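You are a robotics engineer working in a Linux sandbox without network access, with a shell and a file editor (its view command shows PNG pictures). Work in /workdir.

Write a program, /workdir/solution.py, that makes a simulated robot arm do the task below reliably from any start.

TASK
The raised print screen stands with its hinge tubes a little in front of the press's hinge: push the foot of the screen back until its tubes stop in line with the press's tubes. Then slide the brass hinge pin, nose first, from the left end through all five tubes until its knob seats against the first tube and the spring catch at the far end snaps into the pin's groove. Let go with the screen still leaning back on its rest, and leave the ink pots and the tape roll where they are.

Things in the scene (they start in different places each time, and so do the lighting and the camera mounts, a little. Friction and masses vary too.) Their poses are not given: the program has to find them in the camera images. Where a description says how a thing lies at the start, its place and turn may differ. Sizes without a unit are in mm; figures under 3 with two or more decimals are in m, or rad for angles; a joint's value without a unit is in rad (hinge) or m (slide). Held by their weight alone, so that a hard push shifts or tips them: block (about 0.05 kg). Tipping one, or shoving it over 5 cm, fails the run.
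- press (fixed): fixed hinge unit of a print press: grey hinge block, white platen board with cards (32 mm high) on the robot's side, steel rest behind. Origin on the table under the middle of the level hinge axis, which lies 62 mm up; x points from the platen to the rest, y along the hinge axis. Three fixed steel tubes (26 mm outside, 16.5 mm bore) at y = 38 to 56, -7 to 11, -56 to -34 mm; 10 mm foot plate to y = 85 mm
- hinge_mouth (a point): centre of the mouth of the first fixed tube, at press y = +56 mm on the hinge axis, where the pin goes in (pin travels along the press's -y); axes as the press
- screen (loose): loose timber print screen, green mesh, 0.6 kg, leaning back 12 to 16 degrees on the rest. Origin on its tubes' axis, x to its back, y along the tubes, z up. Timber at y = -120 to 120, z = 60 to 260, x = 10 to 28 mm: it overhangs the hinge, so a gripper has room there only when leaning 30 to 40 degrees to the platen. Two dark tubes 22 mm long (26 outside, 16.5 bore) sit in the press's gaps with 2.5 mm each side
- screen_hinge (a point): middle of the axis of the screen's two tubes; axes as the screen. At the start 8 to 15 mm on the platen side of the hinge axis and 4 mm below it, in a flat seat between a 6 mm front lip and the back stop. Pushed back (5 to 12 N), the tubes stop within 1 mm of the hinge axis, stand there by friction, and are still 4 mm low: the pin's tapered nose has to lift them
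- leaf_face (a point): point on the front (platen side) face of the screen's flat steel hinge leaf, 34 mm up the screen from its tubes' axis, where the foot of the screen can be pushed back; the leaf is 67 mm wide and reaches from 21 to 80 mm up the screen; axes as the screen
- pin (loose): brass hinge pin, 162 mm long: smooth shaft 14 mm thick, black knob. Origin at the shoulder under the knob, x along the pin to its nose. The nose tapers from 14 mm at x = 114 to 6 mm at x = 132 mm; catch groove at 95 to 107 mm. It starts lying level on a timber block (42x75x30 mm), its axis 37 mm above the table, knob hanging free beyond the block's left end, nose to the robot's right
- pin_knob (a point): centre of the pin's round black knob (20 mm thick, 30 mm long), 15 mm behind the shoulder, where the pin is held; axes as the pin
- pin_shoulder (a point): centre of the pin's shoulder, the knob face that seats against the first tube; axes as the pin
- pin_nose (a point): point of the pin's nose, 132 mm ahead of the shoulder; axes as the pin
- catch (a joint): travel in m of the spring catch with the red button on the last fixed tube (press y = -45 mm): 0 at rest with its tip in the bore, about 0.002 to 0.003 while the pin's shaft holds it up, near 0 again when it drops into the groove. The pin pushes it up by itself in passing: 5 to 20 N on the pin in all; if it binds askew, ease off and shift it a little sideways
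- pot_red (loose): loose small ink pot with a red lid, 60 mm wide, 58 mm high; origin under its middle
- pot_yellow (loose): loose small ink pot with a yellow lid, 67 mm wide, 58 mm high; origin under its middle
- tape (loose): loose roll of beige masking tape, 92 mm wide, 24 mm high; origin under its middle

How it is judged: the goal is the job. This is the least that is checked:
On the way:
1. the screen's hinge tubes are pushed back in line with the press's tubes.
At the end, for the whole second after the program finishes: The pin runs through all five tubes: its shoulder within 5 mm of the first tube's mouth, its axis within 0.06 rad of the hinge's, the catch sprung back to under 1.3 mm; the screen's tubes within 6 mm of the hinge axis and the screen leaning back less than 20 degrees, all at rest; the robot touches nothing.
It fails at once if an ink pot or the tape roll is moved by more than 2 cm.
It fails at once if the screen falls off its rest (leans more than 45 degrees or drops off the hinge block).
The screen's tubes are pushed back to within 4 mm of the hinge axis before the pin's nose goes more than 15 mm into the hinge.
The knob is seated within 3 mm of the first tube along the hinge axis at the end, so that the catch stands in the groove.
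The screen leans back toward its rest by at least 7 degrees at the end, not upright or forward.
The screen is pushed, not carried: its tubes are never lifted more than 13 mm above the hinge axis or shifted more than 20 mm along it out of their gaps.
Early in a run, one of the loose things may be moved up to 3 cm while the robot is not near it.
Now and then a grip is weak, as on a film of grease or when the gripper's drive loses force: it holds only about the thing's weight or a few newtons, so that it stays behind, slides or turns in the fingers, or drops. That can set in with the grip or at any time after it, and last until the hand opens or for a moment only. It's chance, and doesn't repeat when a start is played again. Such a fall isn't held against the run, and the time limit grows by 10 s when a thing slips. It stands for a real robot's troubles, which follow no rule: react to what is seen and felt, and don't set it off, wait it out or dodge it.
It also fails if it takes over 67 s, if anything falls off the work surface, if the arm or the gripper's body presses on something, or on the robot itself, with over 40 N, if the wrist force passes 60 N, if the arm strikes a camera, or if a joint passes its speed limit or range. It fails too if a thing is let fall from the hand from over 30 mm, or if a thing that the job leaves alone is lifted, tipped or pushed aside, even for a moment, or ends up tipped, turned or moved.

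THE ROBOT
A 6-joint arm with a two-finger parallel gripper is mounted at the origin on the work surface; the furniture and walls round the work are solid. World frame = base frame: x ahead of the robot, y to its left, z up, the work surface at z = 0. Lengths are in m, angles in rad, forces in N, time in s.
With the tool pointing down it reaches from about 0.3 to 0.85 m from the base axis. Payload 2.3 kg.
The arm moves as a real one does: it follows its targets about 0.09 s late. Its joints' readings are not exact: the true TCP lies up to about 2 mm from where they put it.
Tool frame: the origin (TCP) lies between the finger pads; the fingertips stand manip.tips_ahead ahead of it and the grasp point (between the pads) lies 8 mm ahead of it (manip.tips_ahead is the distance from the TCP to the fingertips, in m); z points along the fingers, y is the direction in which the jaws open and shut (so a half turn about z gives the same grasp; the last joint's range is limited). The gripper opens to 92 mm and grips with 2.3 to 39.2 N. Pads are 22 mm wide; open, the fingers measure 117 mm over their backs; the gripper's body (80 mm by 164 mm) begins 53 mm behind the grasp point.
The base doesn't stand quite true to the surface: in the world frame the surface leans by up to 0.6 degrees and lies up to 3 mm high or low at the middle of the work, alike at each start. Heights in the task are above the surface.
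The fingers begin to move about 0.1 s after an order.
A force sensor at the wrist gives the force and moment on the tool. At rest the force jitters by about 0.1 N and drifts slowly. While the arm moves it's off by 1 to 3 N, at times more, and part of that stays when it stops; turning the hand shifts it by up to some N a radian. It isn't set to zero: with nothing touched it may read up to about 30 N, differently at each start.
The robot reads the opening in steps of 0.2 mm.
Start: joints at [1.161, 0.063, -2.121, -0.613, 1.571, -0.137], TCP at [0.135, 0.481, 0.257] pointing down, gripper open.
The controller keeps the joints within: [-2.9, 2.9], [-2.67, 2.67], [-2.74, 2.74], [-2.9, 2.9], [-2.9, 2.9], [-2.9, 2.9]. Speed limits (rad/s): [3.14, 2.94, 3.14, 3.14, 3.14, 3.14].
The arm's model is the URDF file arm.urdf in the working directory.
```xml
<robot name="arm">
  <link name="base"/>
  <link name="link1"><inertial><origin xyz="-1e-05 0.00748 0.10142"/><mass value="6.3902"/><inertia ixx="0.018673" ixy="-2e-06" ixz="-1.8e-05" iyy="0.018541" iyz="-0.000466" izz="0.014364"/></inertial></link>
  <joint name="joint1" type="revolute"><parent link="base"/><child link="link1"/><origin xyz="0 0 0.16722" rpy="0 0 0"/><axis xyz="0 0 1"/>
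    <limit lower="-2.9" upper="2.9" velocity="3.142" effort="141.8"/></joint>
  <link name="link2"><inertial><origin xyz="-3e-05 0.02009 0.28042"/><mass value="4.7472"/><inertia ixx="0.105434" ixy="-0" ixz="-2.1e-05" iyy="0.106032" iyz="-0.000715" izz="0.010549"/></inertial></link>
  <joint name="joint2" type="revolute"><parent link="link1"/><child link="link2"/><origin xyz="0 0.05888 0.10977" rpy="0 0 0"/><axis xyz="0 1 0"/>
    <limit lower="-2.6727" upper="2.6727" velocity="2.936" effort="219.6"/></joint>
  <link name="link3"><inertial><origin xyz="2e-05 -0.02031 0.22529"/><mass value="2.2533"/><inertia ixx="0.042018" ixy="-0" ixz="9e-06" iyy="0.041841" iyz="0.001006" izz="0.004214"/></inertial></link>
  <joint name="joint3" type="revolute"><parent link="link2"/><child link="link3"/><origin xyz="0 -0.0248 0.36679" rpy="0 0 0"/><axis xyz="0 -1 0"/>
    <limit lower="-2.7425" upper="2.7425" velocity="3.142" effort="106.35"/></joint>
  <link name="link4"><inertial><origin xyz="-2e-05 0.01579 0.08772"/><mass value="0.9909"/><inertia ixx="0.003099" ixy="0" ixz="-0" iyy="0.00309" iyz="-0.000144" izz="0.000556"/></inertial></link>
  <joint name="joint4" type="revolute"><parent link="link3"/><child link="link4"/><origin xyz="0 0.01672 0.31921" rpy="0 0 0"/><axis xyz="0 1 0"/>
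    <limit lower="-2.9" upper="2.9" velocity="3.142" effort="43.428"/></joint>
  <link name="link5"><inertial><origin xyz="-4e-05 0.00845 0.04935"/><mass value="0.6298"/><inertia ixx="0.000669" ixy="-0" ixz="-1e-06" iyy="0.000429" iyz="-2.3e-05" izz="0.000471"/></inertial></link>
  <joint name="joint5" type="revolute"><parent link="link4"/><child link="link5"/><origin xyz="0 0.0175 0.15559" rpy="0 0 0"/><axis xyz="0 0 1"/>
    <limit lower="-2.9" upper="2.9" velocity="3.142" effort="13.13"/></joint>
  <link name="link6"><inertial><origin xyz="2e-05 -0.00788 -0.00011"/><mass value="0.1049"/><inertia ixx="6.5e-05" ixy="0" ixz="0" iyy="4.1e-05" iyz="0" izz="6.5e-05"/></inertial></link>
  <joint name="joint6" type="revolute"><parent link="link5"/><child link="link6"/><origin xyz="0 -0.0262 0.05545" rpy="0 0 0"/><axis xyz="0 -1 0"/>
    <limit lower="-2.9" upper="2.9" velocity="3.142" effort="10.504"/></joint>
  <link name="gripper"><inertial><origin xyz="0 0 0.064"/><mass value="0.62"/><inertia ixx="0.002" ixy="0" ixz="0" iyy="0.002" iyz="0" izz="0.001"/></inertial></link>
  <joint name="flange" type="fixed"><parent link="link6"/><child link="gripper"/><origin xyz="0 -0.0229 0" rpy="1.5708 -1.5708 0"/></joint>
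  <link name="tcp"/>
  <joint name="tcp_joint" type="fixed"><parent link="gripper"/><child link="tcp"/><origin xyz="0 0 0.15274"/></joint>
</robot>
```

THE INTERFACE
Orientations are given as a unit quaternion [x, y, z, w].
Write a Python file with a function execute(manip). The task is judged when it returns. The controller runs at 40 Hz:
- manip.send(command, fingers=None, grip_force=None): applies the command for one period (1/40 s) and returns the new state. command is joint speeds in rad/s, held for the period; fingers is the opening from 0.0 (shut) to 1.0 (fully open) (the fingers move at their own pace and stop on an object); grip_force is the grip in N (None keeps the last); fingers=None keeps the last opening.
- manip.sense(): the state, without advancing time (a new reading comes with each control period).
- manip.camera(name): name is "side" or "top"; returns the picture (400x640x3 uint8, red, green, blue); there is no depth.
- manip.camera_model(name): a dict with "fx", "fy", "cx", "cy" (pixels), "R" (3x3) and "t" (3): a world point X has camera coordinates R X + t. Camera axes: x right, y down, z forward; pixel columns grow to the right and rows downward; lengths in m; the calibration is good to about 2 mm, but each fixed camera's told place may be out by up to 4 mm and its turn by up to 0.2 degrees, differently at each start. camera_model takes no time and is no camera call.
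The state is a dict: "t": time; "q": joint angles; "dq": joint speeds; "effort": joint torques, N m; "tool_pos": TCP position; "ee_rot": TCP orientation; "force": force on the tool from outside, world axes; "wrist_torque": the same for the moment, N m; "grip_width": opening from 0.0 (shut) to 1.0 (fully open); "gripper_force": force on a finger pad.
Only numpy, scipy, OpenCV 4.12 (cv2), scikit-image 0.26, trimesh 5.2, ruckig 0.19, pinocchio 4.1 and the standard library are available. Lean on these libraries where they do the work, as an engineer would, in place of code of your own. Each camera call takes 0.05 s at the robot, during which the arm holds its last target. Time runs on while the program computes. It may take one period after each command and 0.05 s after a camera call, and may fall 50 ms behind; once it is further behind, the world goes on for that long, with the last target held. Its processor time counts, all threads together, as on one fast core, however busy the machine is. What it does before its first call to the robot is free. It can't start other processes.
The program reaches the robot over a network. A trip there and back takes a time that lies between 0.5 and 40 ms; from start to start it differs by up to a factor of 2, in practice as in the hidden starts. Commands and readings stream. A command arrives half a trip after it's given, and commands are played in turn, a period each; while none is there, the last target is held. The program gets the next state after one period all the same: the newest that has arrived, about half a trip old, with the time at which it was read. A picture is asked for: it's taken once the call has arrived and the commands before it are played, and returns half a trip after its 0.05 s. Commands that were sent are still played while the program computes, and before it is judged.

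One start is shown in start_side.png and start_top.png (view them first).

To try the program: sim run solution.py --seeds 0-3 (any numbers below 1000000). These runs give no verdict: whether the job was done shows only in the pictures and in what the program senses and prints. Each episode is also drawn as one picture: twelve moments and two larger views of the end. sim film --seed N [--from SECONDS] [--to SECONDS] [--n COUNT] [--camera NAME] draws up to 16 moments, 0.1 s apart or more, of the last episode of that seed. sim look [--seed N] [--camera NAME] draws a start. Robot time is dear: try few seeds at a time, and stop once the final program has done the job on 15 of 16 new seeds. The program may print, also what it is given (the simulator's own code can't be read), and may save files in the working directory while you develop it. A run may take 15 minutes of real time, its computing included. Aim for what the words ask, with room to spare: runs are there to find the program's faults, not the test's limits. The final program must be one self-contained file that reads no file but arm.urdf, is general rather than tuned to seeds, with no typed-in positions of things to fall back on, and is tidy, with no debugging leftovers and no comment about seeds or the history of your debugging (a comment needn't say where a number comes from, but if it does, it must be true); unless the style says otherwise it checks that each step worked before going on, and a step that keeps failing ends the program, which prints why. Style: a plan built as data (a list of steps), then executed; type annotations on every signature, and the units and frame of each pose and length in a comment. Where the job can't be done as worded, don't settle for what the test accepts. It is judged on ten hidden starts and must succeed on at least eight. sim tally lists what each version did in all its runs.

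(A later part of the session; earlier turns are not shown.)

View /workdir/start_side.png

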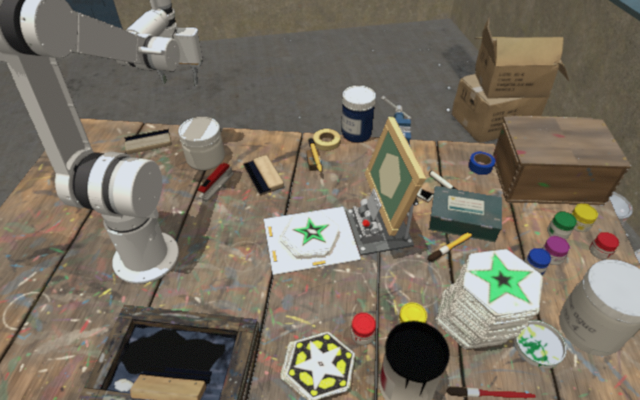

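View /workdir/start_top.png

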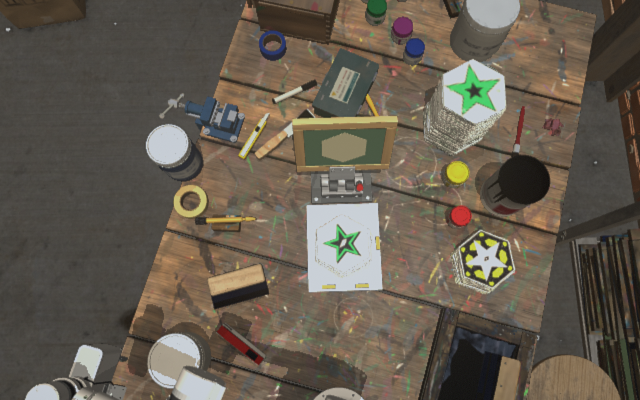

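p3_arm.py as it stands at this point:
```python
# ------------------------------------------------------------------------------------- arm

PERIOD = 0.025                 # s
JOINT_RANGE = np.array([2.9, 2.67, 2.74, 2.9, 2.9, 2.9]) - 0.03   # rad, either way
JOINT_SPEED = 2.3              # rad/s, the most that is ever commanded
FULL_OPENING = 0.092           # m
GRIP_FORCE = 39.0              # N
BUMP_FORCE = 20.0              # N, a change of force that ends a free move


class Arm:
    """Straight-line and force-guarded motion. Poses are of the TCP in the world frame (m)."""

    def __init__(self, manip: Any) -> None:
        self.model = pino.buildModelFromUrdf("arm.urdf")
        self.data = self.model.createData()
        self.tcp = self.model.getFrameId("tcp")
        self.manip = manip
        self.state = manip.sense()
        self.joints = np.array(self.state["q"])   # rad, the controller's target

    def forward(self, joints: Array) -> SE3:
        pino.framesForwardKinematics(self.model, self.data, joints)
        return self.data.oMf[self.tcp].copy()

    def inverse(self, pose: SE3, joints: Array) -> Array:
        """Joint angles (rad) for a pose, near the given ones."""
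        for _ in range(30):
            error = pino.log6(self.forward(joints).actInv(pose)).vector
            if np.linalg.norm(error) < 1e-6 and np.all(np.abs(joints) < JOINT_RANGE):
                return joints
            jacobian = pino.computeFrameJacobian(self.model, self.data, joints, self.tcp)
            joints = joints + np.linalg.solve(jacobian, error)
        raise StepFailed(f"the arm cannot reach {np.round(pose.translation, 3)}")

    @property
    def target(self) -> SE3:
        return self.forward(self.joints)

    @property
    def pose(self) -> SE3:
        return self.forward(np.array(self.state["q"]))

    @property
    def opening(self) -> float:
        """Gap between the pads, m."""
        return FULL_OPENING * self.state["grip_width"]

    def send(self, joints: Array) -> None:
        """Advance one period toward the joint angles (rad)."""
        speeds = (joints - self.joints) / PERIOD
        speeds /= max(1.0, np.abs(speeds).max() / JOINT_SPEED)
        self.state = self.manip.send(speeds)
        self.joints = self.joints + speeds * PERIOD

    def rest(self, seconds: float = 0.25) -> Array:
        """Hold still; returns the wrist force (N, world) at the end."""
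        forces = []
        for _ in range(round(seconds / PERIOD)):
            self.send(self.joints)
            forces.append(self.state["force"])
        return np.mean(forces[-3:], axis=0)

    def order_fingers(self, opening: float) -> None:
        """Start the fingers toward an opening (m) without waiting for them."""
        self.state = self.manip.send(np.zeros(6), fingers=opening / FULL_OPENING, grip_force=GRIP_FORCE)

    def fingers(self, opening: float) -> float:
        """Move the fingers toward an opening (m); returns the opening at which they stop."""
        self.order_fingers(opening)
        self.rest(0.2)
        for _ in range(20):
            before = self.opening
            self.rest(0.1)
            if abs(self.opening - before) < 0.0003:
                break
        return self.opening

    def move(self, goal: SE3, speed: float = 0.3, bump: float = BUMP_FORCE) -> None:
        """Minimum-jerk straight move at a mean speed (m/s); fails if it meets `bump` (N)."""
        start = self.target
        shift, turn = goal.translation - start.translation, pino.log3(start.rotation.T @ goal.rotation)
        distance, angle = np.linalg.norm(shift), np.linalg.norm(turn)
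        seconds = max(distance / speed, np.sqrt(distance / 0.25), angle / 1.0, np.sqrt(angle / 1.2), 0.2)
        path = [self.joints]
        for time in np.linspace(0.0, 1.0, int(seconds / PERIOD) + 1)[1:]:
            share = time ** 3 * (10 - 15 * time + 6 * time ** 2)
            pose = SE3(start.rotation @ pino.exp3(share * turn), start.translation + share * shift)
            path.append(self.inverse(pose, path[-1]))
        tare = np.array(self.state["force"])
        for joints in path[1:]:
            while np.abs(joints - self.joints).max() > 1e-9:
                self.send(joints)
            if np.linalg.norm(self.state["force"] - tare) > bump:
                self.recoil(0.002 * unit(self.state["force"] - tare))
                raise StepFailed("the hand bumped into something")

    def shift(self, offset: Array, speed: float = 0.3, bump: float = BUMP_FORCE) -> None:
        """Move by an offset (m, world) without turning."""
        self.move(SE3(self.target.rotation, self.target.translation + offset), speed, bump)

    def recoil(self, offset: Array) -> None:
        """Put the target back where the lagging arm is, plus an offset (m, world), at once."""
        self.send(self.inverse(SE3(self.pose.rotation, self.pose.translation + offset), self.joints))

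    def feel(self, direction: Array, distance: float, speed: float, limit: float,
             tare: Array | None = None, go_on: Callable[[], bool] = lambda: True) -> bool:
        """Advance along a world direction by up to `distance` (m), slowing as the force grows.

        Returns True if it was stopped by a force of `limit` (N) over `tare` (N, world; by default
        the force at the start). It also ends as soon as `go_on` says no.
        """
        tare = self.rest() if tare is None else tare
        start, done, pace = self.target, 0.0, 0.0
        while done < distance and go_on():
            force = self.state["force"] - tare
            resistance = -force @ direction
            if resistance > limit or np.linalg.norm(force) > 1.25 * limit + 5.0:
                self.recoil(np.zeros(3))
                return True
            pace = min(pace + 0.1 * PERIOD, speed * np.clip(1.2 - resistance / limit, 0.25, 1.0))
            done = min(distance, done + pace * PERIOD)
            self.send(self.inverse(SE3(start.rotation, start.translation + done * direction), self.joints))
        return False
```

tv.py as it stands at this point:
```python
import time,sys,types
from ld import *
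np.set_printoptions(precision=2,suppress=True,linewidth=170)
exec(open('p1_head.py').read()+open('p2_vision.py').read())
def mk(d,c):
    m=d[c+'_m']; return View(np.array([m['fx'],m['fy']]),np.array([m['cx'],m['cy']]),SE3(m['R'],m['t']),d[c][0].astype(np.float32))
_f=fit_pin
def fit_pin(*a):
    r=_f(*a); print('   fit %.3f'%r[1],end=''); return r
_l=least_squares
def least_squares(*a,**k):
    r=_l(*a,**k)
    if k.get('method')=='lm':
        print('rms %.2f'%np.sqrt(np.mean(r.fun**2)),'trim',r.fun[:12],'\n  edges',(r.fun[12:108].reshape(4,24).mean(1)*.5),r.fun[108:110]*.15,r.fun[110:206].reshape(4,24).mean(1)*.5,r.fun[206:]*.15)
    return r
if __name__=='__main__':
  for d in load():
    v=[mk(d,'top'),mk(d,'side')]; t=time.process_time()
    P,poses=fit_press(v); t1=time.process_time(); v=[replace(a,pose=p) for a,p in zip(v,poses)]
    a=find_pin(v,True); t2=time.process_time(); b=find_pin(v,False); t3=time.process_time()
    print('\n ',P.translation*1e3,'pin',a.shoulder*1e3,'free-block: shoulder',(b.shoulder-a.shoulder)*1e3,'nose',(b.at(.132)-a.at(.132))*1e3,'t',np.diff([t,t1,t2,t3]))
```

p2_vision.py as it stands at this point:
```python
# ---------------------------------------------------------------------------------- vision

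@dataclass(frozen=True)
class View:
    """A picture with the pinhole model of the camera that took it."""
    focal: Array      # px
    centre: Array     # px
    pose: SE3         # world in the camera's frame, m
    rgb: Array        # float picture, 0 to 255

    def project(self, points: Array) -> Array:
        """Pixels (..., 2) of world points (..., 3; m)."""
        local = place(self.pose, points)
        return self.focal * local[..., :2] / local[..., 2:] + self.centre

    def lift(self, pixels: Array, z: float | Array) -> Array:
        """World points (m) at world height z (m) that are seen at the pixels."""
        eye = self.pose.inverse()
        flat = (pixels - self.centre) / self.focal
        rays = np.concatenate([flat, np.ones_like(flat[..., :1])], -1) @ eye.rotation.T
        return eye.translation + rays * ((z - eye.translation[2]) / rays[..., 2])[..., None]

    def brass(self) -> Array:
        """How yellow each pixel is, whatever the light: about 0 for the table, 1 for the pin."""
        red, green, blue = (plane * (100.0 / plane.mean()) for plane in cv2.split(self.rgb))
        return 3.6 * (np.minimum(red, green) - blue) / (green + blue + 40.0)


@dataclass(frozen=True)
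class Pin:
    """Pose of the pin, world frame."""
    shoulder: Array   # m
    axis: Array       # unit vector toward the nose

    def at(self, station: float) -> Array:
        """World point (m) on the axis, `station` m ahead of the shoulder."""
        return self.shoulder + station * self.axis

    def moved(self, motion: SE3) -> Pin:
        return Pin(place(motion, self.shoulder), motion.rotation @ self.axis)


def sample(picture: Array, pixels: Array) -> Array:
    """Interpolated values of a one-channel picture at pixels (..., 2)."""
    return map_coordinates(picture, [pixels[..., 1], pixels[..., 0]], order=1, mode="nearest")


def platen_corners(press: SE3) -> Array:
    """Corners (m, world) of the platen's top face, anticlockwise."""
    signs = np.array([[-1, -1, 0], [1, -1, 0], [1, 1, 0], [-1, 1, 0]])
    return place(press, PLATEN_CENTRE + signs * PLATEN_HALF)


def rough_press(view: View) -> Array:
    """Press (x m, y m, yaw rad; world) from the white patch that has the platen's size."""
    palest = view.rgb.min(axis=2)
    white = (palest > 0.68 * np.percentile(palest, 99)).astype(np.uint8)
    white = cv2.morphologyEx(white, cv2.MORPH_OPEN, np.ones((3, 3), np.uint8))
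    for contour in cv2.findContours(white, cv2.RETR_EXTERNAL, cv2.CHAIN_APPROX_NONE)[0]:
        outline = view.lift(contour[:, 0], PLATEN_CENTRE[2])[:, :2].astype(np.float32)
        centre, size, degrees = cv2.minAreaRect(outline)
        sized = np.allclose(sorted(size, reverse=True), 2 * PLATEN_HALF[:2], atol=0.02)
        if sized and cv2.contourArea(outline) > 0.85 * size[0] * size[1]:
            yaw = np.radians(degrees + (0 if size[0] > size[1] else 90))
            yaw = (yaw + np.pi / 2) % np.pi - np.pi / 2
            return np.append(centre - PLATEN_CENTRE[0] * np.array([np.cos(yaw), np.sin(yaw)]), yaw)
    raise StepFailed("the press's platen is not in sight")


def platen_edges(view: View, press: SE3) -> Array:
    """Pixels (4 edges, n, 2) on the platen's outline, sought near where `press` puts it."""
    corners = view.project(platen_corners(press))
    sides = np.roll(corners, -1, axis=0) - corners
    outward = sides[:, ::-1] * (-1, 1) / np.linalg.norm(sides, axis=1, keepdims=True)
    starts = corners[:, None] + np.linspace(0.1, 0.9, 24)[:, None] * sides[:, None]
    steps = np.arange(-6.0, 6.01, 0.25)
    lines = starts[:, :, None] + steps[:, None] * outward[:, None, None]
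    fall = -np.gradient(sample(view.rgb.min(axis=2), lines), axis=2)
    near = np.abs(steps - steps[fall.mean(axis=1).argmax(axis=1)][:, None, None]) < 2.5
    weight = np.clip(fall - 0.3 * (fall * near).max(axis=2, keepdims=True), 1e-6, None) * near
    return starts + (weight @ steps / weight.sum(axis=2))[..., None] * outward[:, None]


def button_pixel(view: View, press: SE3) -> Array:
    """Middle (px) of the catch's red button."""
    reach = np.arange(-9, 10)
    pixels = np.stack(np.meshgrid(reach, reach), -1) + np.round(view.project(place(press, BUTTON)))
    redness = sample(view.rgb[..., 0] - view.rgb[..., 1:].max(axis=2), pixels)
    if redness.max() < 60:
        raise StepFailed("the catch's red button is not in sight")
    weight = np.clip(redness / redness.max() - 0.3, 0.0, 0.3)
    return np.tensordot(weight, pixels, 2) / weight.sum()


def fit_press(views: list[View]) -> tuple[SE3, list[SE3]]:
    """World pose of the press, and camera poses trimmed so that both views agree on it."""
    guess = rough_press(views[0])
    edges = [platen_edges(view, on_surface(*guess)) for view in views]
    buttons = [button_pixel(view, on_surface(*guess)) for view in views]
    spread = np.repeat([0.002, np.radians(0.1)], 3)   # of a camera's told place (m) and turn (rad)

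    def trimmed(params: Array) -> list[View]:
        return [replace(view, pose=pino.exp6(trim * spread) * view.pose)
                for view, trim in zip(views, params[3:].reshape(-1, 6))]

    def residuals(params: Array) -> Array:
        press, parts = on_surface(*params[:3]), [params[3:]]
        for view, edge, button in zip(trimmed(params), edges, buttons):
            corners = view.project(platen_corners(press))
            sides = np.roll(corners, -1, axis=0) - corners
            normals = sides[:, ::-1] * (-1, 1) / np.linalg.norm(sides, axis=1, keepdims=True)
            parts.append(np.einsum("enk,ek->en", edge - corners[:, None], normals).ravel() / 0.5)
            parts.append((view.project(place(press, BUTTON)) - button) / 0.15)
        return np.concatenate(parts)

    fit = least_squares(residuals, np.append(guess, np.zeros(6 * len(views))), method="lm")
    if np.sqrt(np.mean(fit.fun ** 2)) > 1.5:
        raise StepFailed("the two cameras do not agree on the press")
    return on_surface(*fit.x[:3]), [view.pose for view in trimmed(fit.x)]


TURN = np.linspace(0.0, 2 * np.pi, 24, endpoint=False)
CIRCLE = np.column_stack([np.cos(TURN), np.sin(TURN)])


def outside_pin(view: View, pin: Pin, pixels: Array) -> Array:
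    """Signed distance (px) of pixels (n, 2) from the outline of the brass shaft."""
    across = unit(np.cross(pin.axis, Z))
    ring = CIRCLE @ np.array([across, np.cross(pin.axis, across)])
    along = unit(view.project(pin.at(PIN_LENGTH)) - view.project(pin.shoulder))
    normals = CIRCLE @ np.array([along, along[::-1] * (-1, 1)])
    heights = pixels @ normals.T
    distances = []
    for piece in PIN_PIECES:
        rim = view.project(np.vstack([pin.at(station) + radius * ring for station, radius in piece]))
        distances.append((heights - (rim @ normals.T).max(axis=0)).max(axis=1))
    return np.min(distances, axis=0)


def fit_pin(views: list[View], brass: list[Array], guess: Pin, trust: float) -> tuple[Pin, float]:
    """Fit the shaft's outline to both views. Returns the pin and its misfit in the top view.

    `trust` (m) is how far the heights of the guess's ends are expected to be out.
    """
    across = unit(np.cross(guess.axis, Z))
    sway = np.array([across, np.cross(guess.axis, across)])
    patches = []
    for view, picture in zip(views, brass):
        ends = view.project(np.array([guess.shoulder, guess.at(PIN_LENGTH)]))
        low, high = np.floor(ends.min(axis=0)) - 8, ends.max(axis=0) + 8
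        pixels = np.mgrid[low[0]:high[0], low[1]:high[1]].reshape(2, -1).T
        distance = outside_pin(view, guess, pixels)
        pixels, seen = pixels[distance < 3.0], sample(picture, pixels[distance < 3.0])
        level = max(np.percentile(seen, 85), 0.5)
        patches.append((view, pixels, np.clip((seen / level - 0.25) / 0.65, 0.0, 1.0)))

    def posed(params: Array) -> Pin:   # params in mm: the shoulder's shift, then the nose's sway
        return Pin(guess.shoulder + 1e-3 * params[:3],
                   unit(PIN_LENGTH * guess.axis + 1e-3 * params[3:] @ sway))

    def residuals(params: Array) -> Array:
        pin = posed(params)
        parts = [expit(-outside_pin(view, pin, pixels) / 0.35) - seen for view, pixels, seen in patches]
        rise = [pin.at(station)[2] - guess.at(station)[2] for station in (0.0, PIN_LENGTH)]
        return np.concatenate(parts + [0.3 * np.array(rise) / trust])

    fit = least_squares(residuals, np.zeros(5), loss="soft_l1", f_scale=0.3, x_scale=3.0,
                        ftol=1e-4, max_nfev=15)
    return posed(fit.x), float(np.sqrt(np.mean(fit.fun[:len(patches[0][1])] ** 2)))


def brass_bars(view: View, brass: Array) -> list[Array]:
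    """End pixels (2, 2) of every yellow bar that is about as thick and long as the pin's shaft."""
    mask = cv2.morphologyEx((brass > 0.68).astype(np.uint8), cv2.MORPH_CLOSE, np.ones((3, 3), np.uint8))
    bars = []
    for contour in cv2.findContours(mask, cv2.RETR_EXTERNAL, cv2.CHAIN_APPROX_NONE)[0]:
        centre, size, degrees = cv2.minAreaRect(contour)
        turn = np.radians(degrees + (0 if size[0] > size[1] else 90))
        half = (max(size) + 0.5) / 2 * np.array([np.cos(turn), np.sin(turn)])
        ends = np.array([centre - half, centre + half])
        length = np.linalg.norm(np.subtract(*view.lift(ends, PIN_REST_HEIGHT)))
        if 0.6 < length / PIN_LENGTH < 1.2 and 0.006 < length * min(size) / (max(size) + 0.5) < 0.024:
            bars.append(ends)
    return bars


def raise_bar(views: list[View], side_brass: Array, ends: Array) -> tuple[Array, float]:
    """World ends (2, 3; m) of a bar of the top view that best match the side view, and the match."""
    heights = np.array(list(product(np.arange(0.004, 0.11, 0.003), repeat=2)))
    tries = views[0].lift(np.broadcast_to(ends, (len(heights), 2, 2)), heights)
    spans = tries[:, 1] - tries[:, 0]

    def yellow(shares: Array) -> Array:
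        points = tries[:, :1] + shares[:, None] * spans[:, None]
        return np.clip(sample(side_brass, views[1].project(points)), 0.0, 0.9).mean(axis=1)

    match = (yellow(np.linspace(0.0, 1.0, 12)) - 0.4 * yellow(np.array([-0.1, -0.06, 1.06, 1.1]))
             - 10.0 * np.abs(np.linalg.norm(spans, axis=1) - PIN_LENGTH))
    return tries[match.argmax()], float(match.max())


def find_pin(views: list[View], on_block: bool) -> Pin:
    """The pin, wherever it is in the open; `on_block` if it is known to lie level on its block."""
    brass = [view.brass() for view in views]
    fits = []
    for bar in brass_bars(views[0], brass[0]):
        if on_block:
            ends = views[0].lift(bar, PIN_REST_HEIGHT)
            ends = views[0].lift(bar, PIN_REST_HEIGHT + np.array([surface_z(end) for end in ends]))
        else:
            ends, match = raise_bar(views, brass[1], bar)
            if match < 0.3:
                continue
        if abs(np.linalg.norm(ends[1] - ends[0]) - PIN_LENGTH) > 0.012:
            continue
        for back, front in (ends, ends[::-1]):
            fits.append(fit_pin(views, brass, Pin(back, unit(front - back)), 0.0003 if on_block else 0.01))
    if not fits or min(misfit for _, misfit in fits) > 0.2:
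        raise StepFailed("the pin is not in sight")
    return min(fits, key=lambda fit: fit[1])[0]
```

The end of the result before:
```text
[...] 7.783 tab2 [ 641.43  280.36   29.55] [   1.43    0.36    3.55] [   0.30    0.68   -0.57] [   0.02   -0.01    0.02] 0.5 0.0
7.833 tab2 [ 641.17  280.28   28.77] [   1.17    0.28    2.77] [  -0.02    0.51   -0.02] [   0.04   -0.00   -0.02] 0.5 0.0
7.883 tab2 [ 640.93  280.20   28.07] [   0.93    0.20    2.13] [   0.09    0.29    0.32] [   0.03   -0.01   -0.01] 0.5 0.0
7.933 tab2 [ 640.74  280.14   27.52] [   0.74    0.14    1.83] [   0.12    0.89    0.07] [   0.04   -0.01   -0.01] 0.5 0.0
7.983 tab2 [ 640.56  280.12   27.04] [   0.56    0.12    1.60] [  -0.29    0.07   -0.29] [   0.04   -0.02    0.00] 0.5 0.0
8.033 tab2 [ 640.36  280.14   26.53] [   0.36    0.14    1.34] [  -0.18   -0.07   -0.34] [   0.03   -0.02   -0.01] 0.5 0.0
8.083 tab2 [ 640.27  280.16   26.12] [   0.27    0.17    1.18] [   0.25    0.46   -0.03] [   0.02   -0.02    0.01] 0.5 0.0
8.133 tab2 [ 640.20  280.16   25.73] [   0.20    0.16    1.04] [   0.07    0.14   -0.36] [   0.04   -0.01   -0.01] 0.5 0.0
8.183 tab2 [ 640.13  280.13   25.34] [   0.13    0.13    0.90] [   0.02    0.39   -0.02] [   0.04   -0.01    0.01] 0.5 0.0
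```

```bash
cd /workdir; cat > idn.py <<'E'
import pickle,numpy as np
from scipy import signal
from scipy.optimize import least_squares
np.set_printoptions(precision=3,suppress=True,linewidth=200)
L=pickle.load(open('data/run_1799217438.817.pk','rb'))['S']
q=np.array([s['q'] for s in L]); u=q[0]+np.cumsum([s['cmd']*.025 for s in L],0); t=np.arange(len(q))*.025
def sim(p,u,t):
    d,tau,w,z,wi,k=p
    ud=np.interp(t-d,t,u); ud=signal.lsim(([1],[abs(tau),1]),ud,t)[1]
    return ud-k*signal.lsim(([1,0,0,0],[1,2*z*w,w*w,w*w*wi]),ud,t)[1]
for j in range(6):
    r=least_squares(lambda p:sim(p,u[:,j]-q[0,j],t)-q[:,j]+q[0,j],[.05,.04,15,.7,2,.5]); print(j,r.x,r.fun.std()*1e3)
    if j==1:p=r.x
for T in(.4,.6,.8,1,1.2,1.5,2):
    tt=np.arange(0,4,.025); s=np.clip(tt/T,0,1); y=sim(p,s**3*(10-15*s+6*s*s),tt)-1
    print(T,'over %.3f'%y.max(),'resid at +0.1..0.6',y[[int((T+k)/.025) for k in(.1,.2,.3,.4,.5,.6,.8)]])
E
python3 idn.py
```

```text
0 [-0.033  0.118 23.003  1.107  1.082  4.366] 0.6895051090948434
1 [-0.042  0.134 14.139  0.499  1.313  1.893] 1.3298512471427157
2 [ 0.03   0.051 17.355  0.591  1.002  0.741] 0.9600255805550819
3 [ 0.075  0.006 27.525  0.781  1.648 -0.834] 0.6272869049411927
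4 [-0.059  0.206 41.855  0.528  1.619 31.577] 0.0684541151200392
5 [ 0.048  0.031 55.463  1.061 -0.007 -2.587] 0.1240769717975466
0.4 over 0.083 resid at +0.1..0.6 [ 0.083  0.028 -0.019 -0.031 -0.014 -0.005 -0.007]
0.6 over 0.036 resid at +0.1..0.6 [ 0.034 -0.009 -0.023 -0.017 -0.009 -0.006 -0.006]
0.8 over 0.010 resid at +0.1..0.6 [ 0.004 -0.013 -0.017 -0.012 -0.007 -0.006 -0.005]
1 over 0.000 resid at +0.1..0.6 [-0.004 -0.01  -0.013 -0.01  -0.006 -0.005 -0.005]
1.2 over -0.000 resid at +0.1..0.6 [-0.006 -0.01  -0.01  -0.008 -0.006 -0.005 -0.004]
1.5 over -0.000 resid at +0.1..0.6 [-0.007 -0.008 -0.008 -0.007 -0.005 -0.004 -0.003]
2 over -0.000 resid at +0.1..0.6 [-0.006 -0.006 -0.006 -0.005 -0.004 -0.003 -0.003]
```

```bash
cd /workdir; python3 - <<'E'
s=open('p3_arm.py').read()
a=s.index('    def move(self'); b=s.index('    def recoil')
s=s[:a]+'''    def follow(self, path: list[Array], bump: float) -> None:
        """Play joint angles (rad), one per period; fails if the force changes by `bump` (N)."""
        tare = np.array(self.state["force"])
        for joints in path:
            self.send(joints)
            while np.abs(joints - self.joints).max() > 1e-9:
                self.send(joints)
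            if np.linalg.norm(self.state["force"] - tare) > bump:
                self.recoil(0.002 * unit(self.state["force"] - tare))
                raise StepFailed("the hand bumped into something")

    def move(self, goal: SE3, via: Array | None = None, bump: float = BUMP_FORCE) -> None:
        """Move in a straight line, or in a curve that is drawn toward `via` (m, world)."""
        start = self.target
        first, last = start.translation, goal.translation
        via = (first + last) / 2 if via is None else via
        turn = pino.log3(start.rotation.T @ goal.rotation)
        path = [self.joints]
        for share in easing(np.linalg.norm(via - first) + np.linalg.norm(last - via), np.linalg.norm(turn)):
            point = (1 - share) ** 2 * first + 2 * share * (1 - share) * via + share ** 2 * last
            path.append(self.inverse(SE3(start.rotation @ pino.exp3(share * turn), point), path[-1]))
        self.follow(path[1:], bump)

    def shift(self, offset: Array, bump: float = BUMP_FORCE) -> None:
        """Move by an offset (m, world) without turning."""
        self.move(SE3(self.target.rotation, self.target.translation + offset), bump=bump)

    def swing(self, goal: SE3) -> None:
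        """Move round the base, evenly in the joints."""
        start, bearing = self.joints, np.arctan2(goal.translation[1], goal.translation[0])
        change = self.inverse(goal, np.append(bearing, start[1:])) - start
        distance = np.linalg.norm(goal.translation - self.target.translation)
        self.follow([start + share * change for share in easing(distance, np.abs(change).max())], BUMP_FORCE)

    def settle(self) -> None:
        """Wait until the arm has caught up with its target."""
        self.rest(0.2)
        for _ in range(20):
            if np.linalg.norm(self.pose.translation - self.target.translation) < 0.0005:
                break
            self.rest(PERIOD)

'''+s[b:]
s=s.replace('''class Arm:''','''def easing(distance: float, angle: float) -> Array:
    """Share of a move (m, rad) done after each period: minimum jerk, slow enough not to ring."""
    seconds = max(np.cbrt(distance / 0.1), np.cbrt(angle / 0.5), angle / 1.0, 0.2)
    time = np.linspace(0.0, 1.0, int(seconds / PERIOD) + 1)[1:]
    return time ** 3 * (10 - 15 * time + 6 * time ** 2)


class Arm:''')
s=s.replace('''            joints = joints + np.linalg.solve(jacobian, error)
''','''            change = np.linalg.solve(jacobian, error)
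            joints = joints + change / max(1.0, np.abs(change).max() / 0.3)
''')
open('p3_arm.py','w').write(s)
s=open('p2_vision.py').read()
s=s.replace('''        for back, front in (ends, ends[::-1]):''','''        if abs(ends[:, 1].mean()) > 9:
            continue
        for back, front in (ends, ends[::-1]):''') if 0 else s
s+='''def brass_run(view: View, press: SE3, start: float, stop: float) -> float:
    """Length (m) of brass that shows on the hinge axis, unbroken, from press y = start toward stop."""
    reach = np.arange(0.0, abs(stop - start), 0.0005)
    points = [[(x, start + np.sign(stop - start) * step, HINGE_HEIGHT) for x in (-0.002, 0.0, 0.002)]
              for step in reach]
    yellow = sample(view.brass(), view.project(place(press, points))).max(axis=1) > 0.5
    if not yellow[reach < 0.016].any():
        return 0.0
    first = yellow.argmax()
    return float(reach[first + np.append(yellow[first:-1], False).argmin()])


'''
open('p2_vision.py','w').write(s)
E
cat > p4_task.py <<'E'
# ------------------------------------------------------------------------------------ task

# Gripper, m, tool frame.
TIP_HALF_WIDTH = 0.010                           # along x
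BODY_CORNERS = np.array(list(product((-0.040, 0.040), (-0.082, 0.082), (-0.045, -0.150))))
PICK_OPENING = 0.044

GRASP_LEAN = np.radians(30)    # of the hand toward the knob's end, which keeps its body off the screen
GRASP_DEPTH = 0.010            # m, lowest fingertip corner under the pin's axis: still above the tape roll
HOVER_HEIGHT = 0.07            # m above the grasp, where the hand hides the pin from neither camera
TEST_LIFT = 0.012              # m
LEAF_HEIGHT = 0.096            # m above the table, where the screen's leaf is pushed
STANDOFF = 0.035               # m from the nose to the mouth; a drooping nose stays off the foot plate
MIN_THREADED = 0.045           # m in the hinge, from where the pin stays put when let go


class Job:
    """The steps of the job, and what they find out along the way."""

    def __init__(self, manip: Any) -> None:
        self.manip = manip
        self.arm = Arm(manip)
        self.models = {name: manip.camera_model(name) for name in ("top", "side")}
        self.camera_poses = [SE3(np.array(m["R"]), np.array(m["t"])) for m in self.models.values()]
        self.press = SE3.Identity()               # world
        self.pin = Pin(np.zeros(3), -Y)           # world, as last seen lying free
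        self.held = Pin(np.zeros(3), -Y)          # tool frame
        self.on_block = True                      # the pin has not been touched yet
        self.tip_corner = np.array([TIP_HALF_WIDTH, 0.0, manip.tips_ahead])   # m, tool frame

    # -- helpers

    def look(self) -> list[View]:
        """Top and side views, taken with the arm at rest."""
        self.arm.settle()
        return [View(np.array([model["fx"], model["fy"]]), np.array([model["cx"], model["cy"]]), pose,
                     self.manip.camera(name).astype(np.float32))
                for (name, model), pose in zip(self.models.items(), self.camera_poses)]

    def toward(self, direction: Array) -> Array:
        """World vector of a press-frame vector."""
        return self.press.rotation @ direction

    def finger_pose(self, point: Array, forward: float, left: float, corner: Array) -> SE3:
        """World pose that puts `corner` (m, tool) on `point` (m, press), jaws along the hinge.

        The hand leans by `forward` (rad) over the platen and by `left` (rad) toward the knob.
        """
        rotation = pino.exp3(-forward * Y) @ pino.exp3(-left * X) @ np.diag([1.0, -1.0, -1.0])
        return self.press * SE3(rotation, np.asarray(point) - rotation @ corner)

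    def grasp_pose(self, height: float = 0.0) -> SE3:
        """World pose for the knob of the free pin, raised by `height` (m)."""
        jaws = unit(np.cross(Z, self.pin.axis))
        up = np.cross(self.pin.axis, jaws)
        ahead = self.pin.axis * np.sin(GRASP_LEAN) - up * np.cos(GRASP_LEAN)
        rotation = np.column_stack([np.cross(jaws, ahead), jaws, ahead])
        corner = self.pin.at(-KNOB_LENGTH / 2 - GRASP_DEPTH * np.tan(GRASP_LEAN)) - GRASP_DEPTH * up
        corner[2] = max(corner[2], surface_z(corner) + 0.0015) + height
        return SE3(rotation, corner - rotation @ self.tip_corner)

    def room_to_screen(self, pose: SE3) -> float:
        """How far (m) the gripper's body, at a world pose, is to the left of the screen's timber."""
        return float(place(self.press.actInv(pose), BODY_CORNERS)[:, 1].min() - TIMBER_EDGE_Y)

    def holds_knob(self) -> bool:
        return abs(self.arm.opening - KNOB_WIDTH) < 0.002

    def see_held_pin(self, tolerance: float) -> Pin:
        """The pin (world) as seen in the hand; fails if an end is `tolerance` (m) out in height."""
        if not self.holds_knob():
            raise StepFailed("the knob has left the fingers")
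        seen, expected = find_pin(self.look(), False), self.held.moved(self.arm.pose)
        errors = np.array([seen.at(s) - expected.at(s) for s in (0.0, PIN_LENGTH)])
        print('  held err', errors.ravel() * 1e3, 'open', self.arm.opening * 1e3)  #DBG
        if np.abs(errors[:, 2]).max() > tolerance or np.abs(errors).max() > 0.015:
            raise StepFailed("the pin has slipped in the fingers")
        return seen

    def present_pose(self, gap: float) -> SE3:
        """World pose that puts the held pin on the hinge axis with its nose `gap` (m) from the mouth."""
        pose = self.arm.target
        pin = self.held.moved(pose)
        axis = self.toward(-Y)
        swivel = np.arctan2(axis[1], axis[0]) - np.arctan2(pin.axis[1], pin.axis[0])
        turn = pino.exp3(swivel * Z)
        turn = pino.Quaternion.FromTwoVectors(turn @ pin.axis, axis).matrix() @ turn
        nose = place(self.press, [0.0, MOUTH_Y + gap, HINGE_HEIGHT - 0.0005])
        return SE3(turn, nose - turn @ pin.at(PIN_LENGTH)) * pose

    # -- steps

    def survey(self) -> None:
        views = self.look()
        self.press, self.camera_poses = fit_press(views)
        self.pin = find_pin([replace(v, pose=p) for v, p in zip(views, self.camera_poses)], True)
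        print('  press', self.press.translation * 1e3, np.degrees(pino.log3(self.press.rotation)), 'pin', self.pin.shoulder * 1e3)  #DBG

    def push_screen(self) -> None:
        def at(x: float, z: float) -> SE3:
            return self.finger_pose([x, 0.0, z], np.radians(20), 0.0, self.tip_corner)

        self.arm.order_fingers(0.0)
        self.arm.swing(at(-0.05, LEAF_HEIGHT + 0.05))
        self.arm.move(at(-0.012, LEAF_HEIGHT))
        stopped = self.arm.feel(self.toward(X), 0.04, 0.012, 19.0)
        print('  leaf stop', place(self.press.actInv(self.arm.pose), self.tip_corner) * 1e3)  #DBG
        self.arm.move(at(-0.05, LEAF_HEIGHT + 0.04), bump=40.0)
        if not stopped:
            raise StepFailed("the screen's foot met no stop")

    def hover(self) -> None:
        self.arm.order_fingers(PICK_OPENING)
        goal = self.grasp_pose(HOVER_HEIGHT)
        if self.room_to_screen(self.arm.target) > 0:
            self.arm.move(goal)
        else:
            corner = place(self.press.inverse(), goal.translation) * (0, 1, 1) + (-0.07, 0.0, 0.04)
            self.arm.move(goal, via=place(self.press, corner))

    def check_screen(self) -> None:
        pass

    def grasp(self) -> None:
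        self.pin = find_pin(self.look(), self.on_block)
        if self.room_to_screen(self.grasp_pose()) < 0.0:
            raise StepFailed("the knob lies too near the screen")
        clear = 0.004 if self.on_block else 0.015
        goal = self.grasp_pose(clear)
        self.arm.move(goal, via=goal.translation + 0.04 * Z)
        if self.arm.feel(-Z, clear, 0.01, 5.0):
            self.arm.shift(0.0015 * Z)
        self.on_block = False
        self.arm.fingers(0.0)
        if not self.holds_knob():
            raise StepFailed(f"the fingers shut to {1000 * self.arm.opening:.0f} mm, not on the knob")
        self.held = self.pin.moved(self.arm.pose.inverse())

    def lift(self) -> None:
        self.arm.shift(TEST_LIFT * Z)
        self.see_held_pin(0.006)

    def carry(self) -> None:
        goal = self.present_pose(STANDOFF)
        rise = goal.translation[2] - self.arm.target.translation[2]
        self.arm.shift(max(rise, 0.0) * Z)
        self.arm.move(goal)

    def aim(self) -> None:
        seen = self.see_held_pin(0.008)
        expected = self.held.moved(self.arm.pose)
        ends = np.array([np.append(seen.at(s)[:2], expected.at(s)[2]) for s in (0.0, PIN_LENGTH)])
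        self.held = Pin(ends[0], unit(ends[1] - ends[0])).moved(self.arm.pose.inverse())
        self.arm.move(self.present_pose(0.005))
        self.see_held_pin(0.008)

    def thread(self) -> None:
        inward = self.toward(-Y)
        travel = self.room_to_screen(self.arm.target) - 0.007
        tare = self.arm.rest()
        blocked = (self.arm.feel(inward, 0.010, 0.008, 10.0, tare, self.holds_knob)
                   or self.arm.feel(inward, travel - 0.010, 0.016, 20.0, tare, self.holds_knob))
        top, side = self.look()
        depth = PIN_LENGTH - brass_run(side, self.press, MOUTH_Y, 0.22)
        print('  thread', blocked, 'travel', travel, 'depth side', depth, 'top', PIN_LENGTH - brass_run(top, self.press, MOUTH_Y, 0.22), 'kin', MOUTH_Y - place(self.press.actInv(self.arm.pose), self.held.at(PIN_LENGTH))[1])  #DBG
        if depth < MIN_THREADED:
            raise StepFailed(f"the pin went only {1000 * depth:.0f} mm in")

    def release(self) -> None:
        self.arm.fingers(PICK_OPENING)
        self.arm.shift(self.toward(np.array([0.0, 0.035, 0.04])))

    def drive_home(self) -> None:
        def at(y: float) -> SE3:
            return self.finger_pose([0.0, y, HINGE_HEIGHT - 0.003], np.radians(25), np.radians(20),
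                                    self.manip.tips_ahead * Z)

        self.arm.order_fingers(0.0)
        knob_end = MOUTH_Y + brass_run(self.look()[0], self.press, MOUTH_Y, 0.22) + KNOB_LENGTH
        print('  knob end', knob_end)  #DBG
        start = knob_end + 0.018
        self.arm.move(at(start), via=place(self.press, [-0.03, start + 0.06, HINGE_HEIGHT + 0.04]))
        inward, tare = self.toward(-Y), self.arm.rest()
        stopped = (self.arm.feel(inward, start - MOUTH_Y - KNOB_LENGTH - 0.014, 0.016, 28.0, tare)
                   or self.arm.feel(inward, 0.022, 0.007, 28.0, tare))
        print('  home', stopped, place(self.press.actInv(self.arm.pose), self.manip.tips_ahead * Z) * 1e3)  #DBG
        self.arm.shift(self.toward(np.array([0.0, 0.015, 0.0])), bump=50.0)
        self.arm.shift(self.toward(np.array([-0.02, 0.07, 0.05])))
        if not stopped:
            raise StepFailed("the knob met no stop")

    def check_seated(self) -> None:
        top = self.look()[0]
        print('  nose', brass_run(top, self.press, -MOUTH_Y, -0.1), 'gap', brass_run(top, self.press, MOUTH_Y, 0.22))  #DBG


def execute(manip: Any) -> None:
    job = Job(manip)
    for s in (job.survey, job.push_screen, job.hover, job.check_screen, job.grasp, job.lift, job.carry, job.aim, job.thread, job.release, job.drive_home, job.check_seated):
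        manip.tag = s.__name__; print('%.1f' % manip.sense()['t'], s.__name__)
        s()
E
cat > wrap.py <<'E'
_ex=execute
def execute(m):
    m=Log(m)
    try: _ex(m)
    finally: m.dump()
E
cat > mk.sh <<'E'
cat p1_head.py p2_vision.py p3_arm.py p4_task.py logger.py wrap.py $1 > dev.py
E
sh mk.sh; sim run dev.py --seeds 0-1
```

```text
seed 0: ran (35.07 s, 0.34 s of it while the program computed)
  peaks (forces smoothed over 0.04 s; joint_speed as a share of its limit): {'wrist_N': 30.68, 'joint_speed': 0.5}
  printed:
    0.0 survey
      press [ 609.44 -148.54    1.31] [-0.39 -0.03  0.21] pin [518.07 254.75  35.65]
    0.5 push_screen
      leaf stop [15.11 -0.69 96.87]
    7.0 hover
    8.8 check_screen
    8.8 grasp
    11.3 lift
      held err [ 2.22  0.11 -1.83 -0.78  0.08 -3.08] open 19.293748638640817
    12.2 carry
    13.9 aim
      held err [ 1.68 -0.18 -0.82 -1.22 -0.15 -0.83] open 19.293748638640817
      held err [-0.28  0.64 -1.3  -0.96  0.74  2.9 ] open 19.293748638640817
    15.6 thread
      thread False travel 0.07139560273092815 depth side 0.061 top 0.0685 kin 0.06665038489162478
    21.4 release
    22.7 drive_home
      knob end 0.151
      home True [ 0.53 97.95 59.  ]
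    33.5 check_seated
      nose 0.0205 gap 0.0
    log data/run_1799217757.071.pk
seed 1: stopped at 16.48 s: the program stopped with an error, or used up its computing time (16.48 s, 0.36 s of it while the program computed)
  peaks (forces smoothed over 0.04 s; joint_speed as a share of its limit): {'wrist_N': 22.29, 'joint_speed': 0.52}
  printed:
    Traceback (most recent call last):
      File "/workdir/dev.py", line 682, in execute
        try: _ex(m)
             ~~~^^^
      File "/workdir/dev.py", line 664, in execute
        s()
        ~^^
      File "/workdir/dev.py", line 618, in aim
        self.see_held_pin(0.008)
        ~~~~~~~~~~~~~~~~~^^^^^^^
      File "/workdir/dev.py", line 540, in see_held_pin
        raise StepFailed("the pin has slipped in the fingers")
    program.StepFailed: the pin has slipped in the fingers
    0.0 survey
      press [ 518.01 -105.31    0.98] [-0.39 -0.05 -6.93] pin [464.87 292.28  34.99]
    0.5 push_screen
      leaf stop [14.3  -0.2  96.53]
    7.0 hover
    9.0 check_screen
    9.0 grasp
    12.0 lift
      held err [ 0.46  0.44 -2.08  0.54  0.48 -5.56] open 19.293748638640817
    13.0 carry
    14.7 aim
      held err [ 1.23 -1.24  2.65  1.07 -1.22  0.65] open 19.293748638640817
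      held err [-0.13  0.04  2.36 -1.58  0.59 11.3 ] open 19.293748638640817
    log data/run_1799217703.743.pk
seed 0 drawn, picture: /workdir/pics/film_14_0.png
seed 1 drawn, picture: /workdir/pics/film_14_1.png
2 run
```

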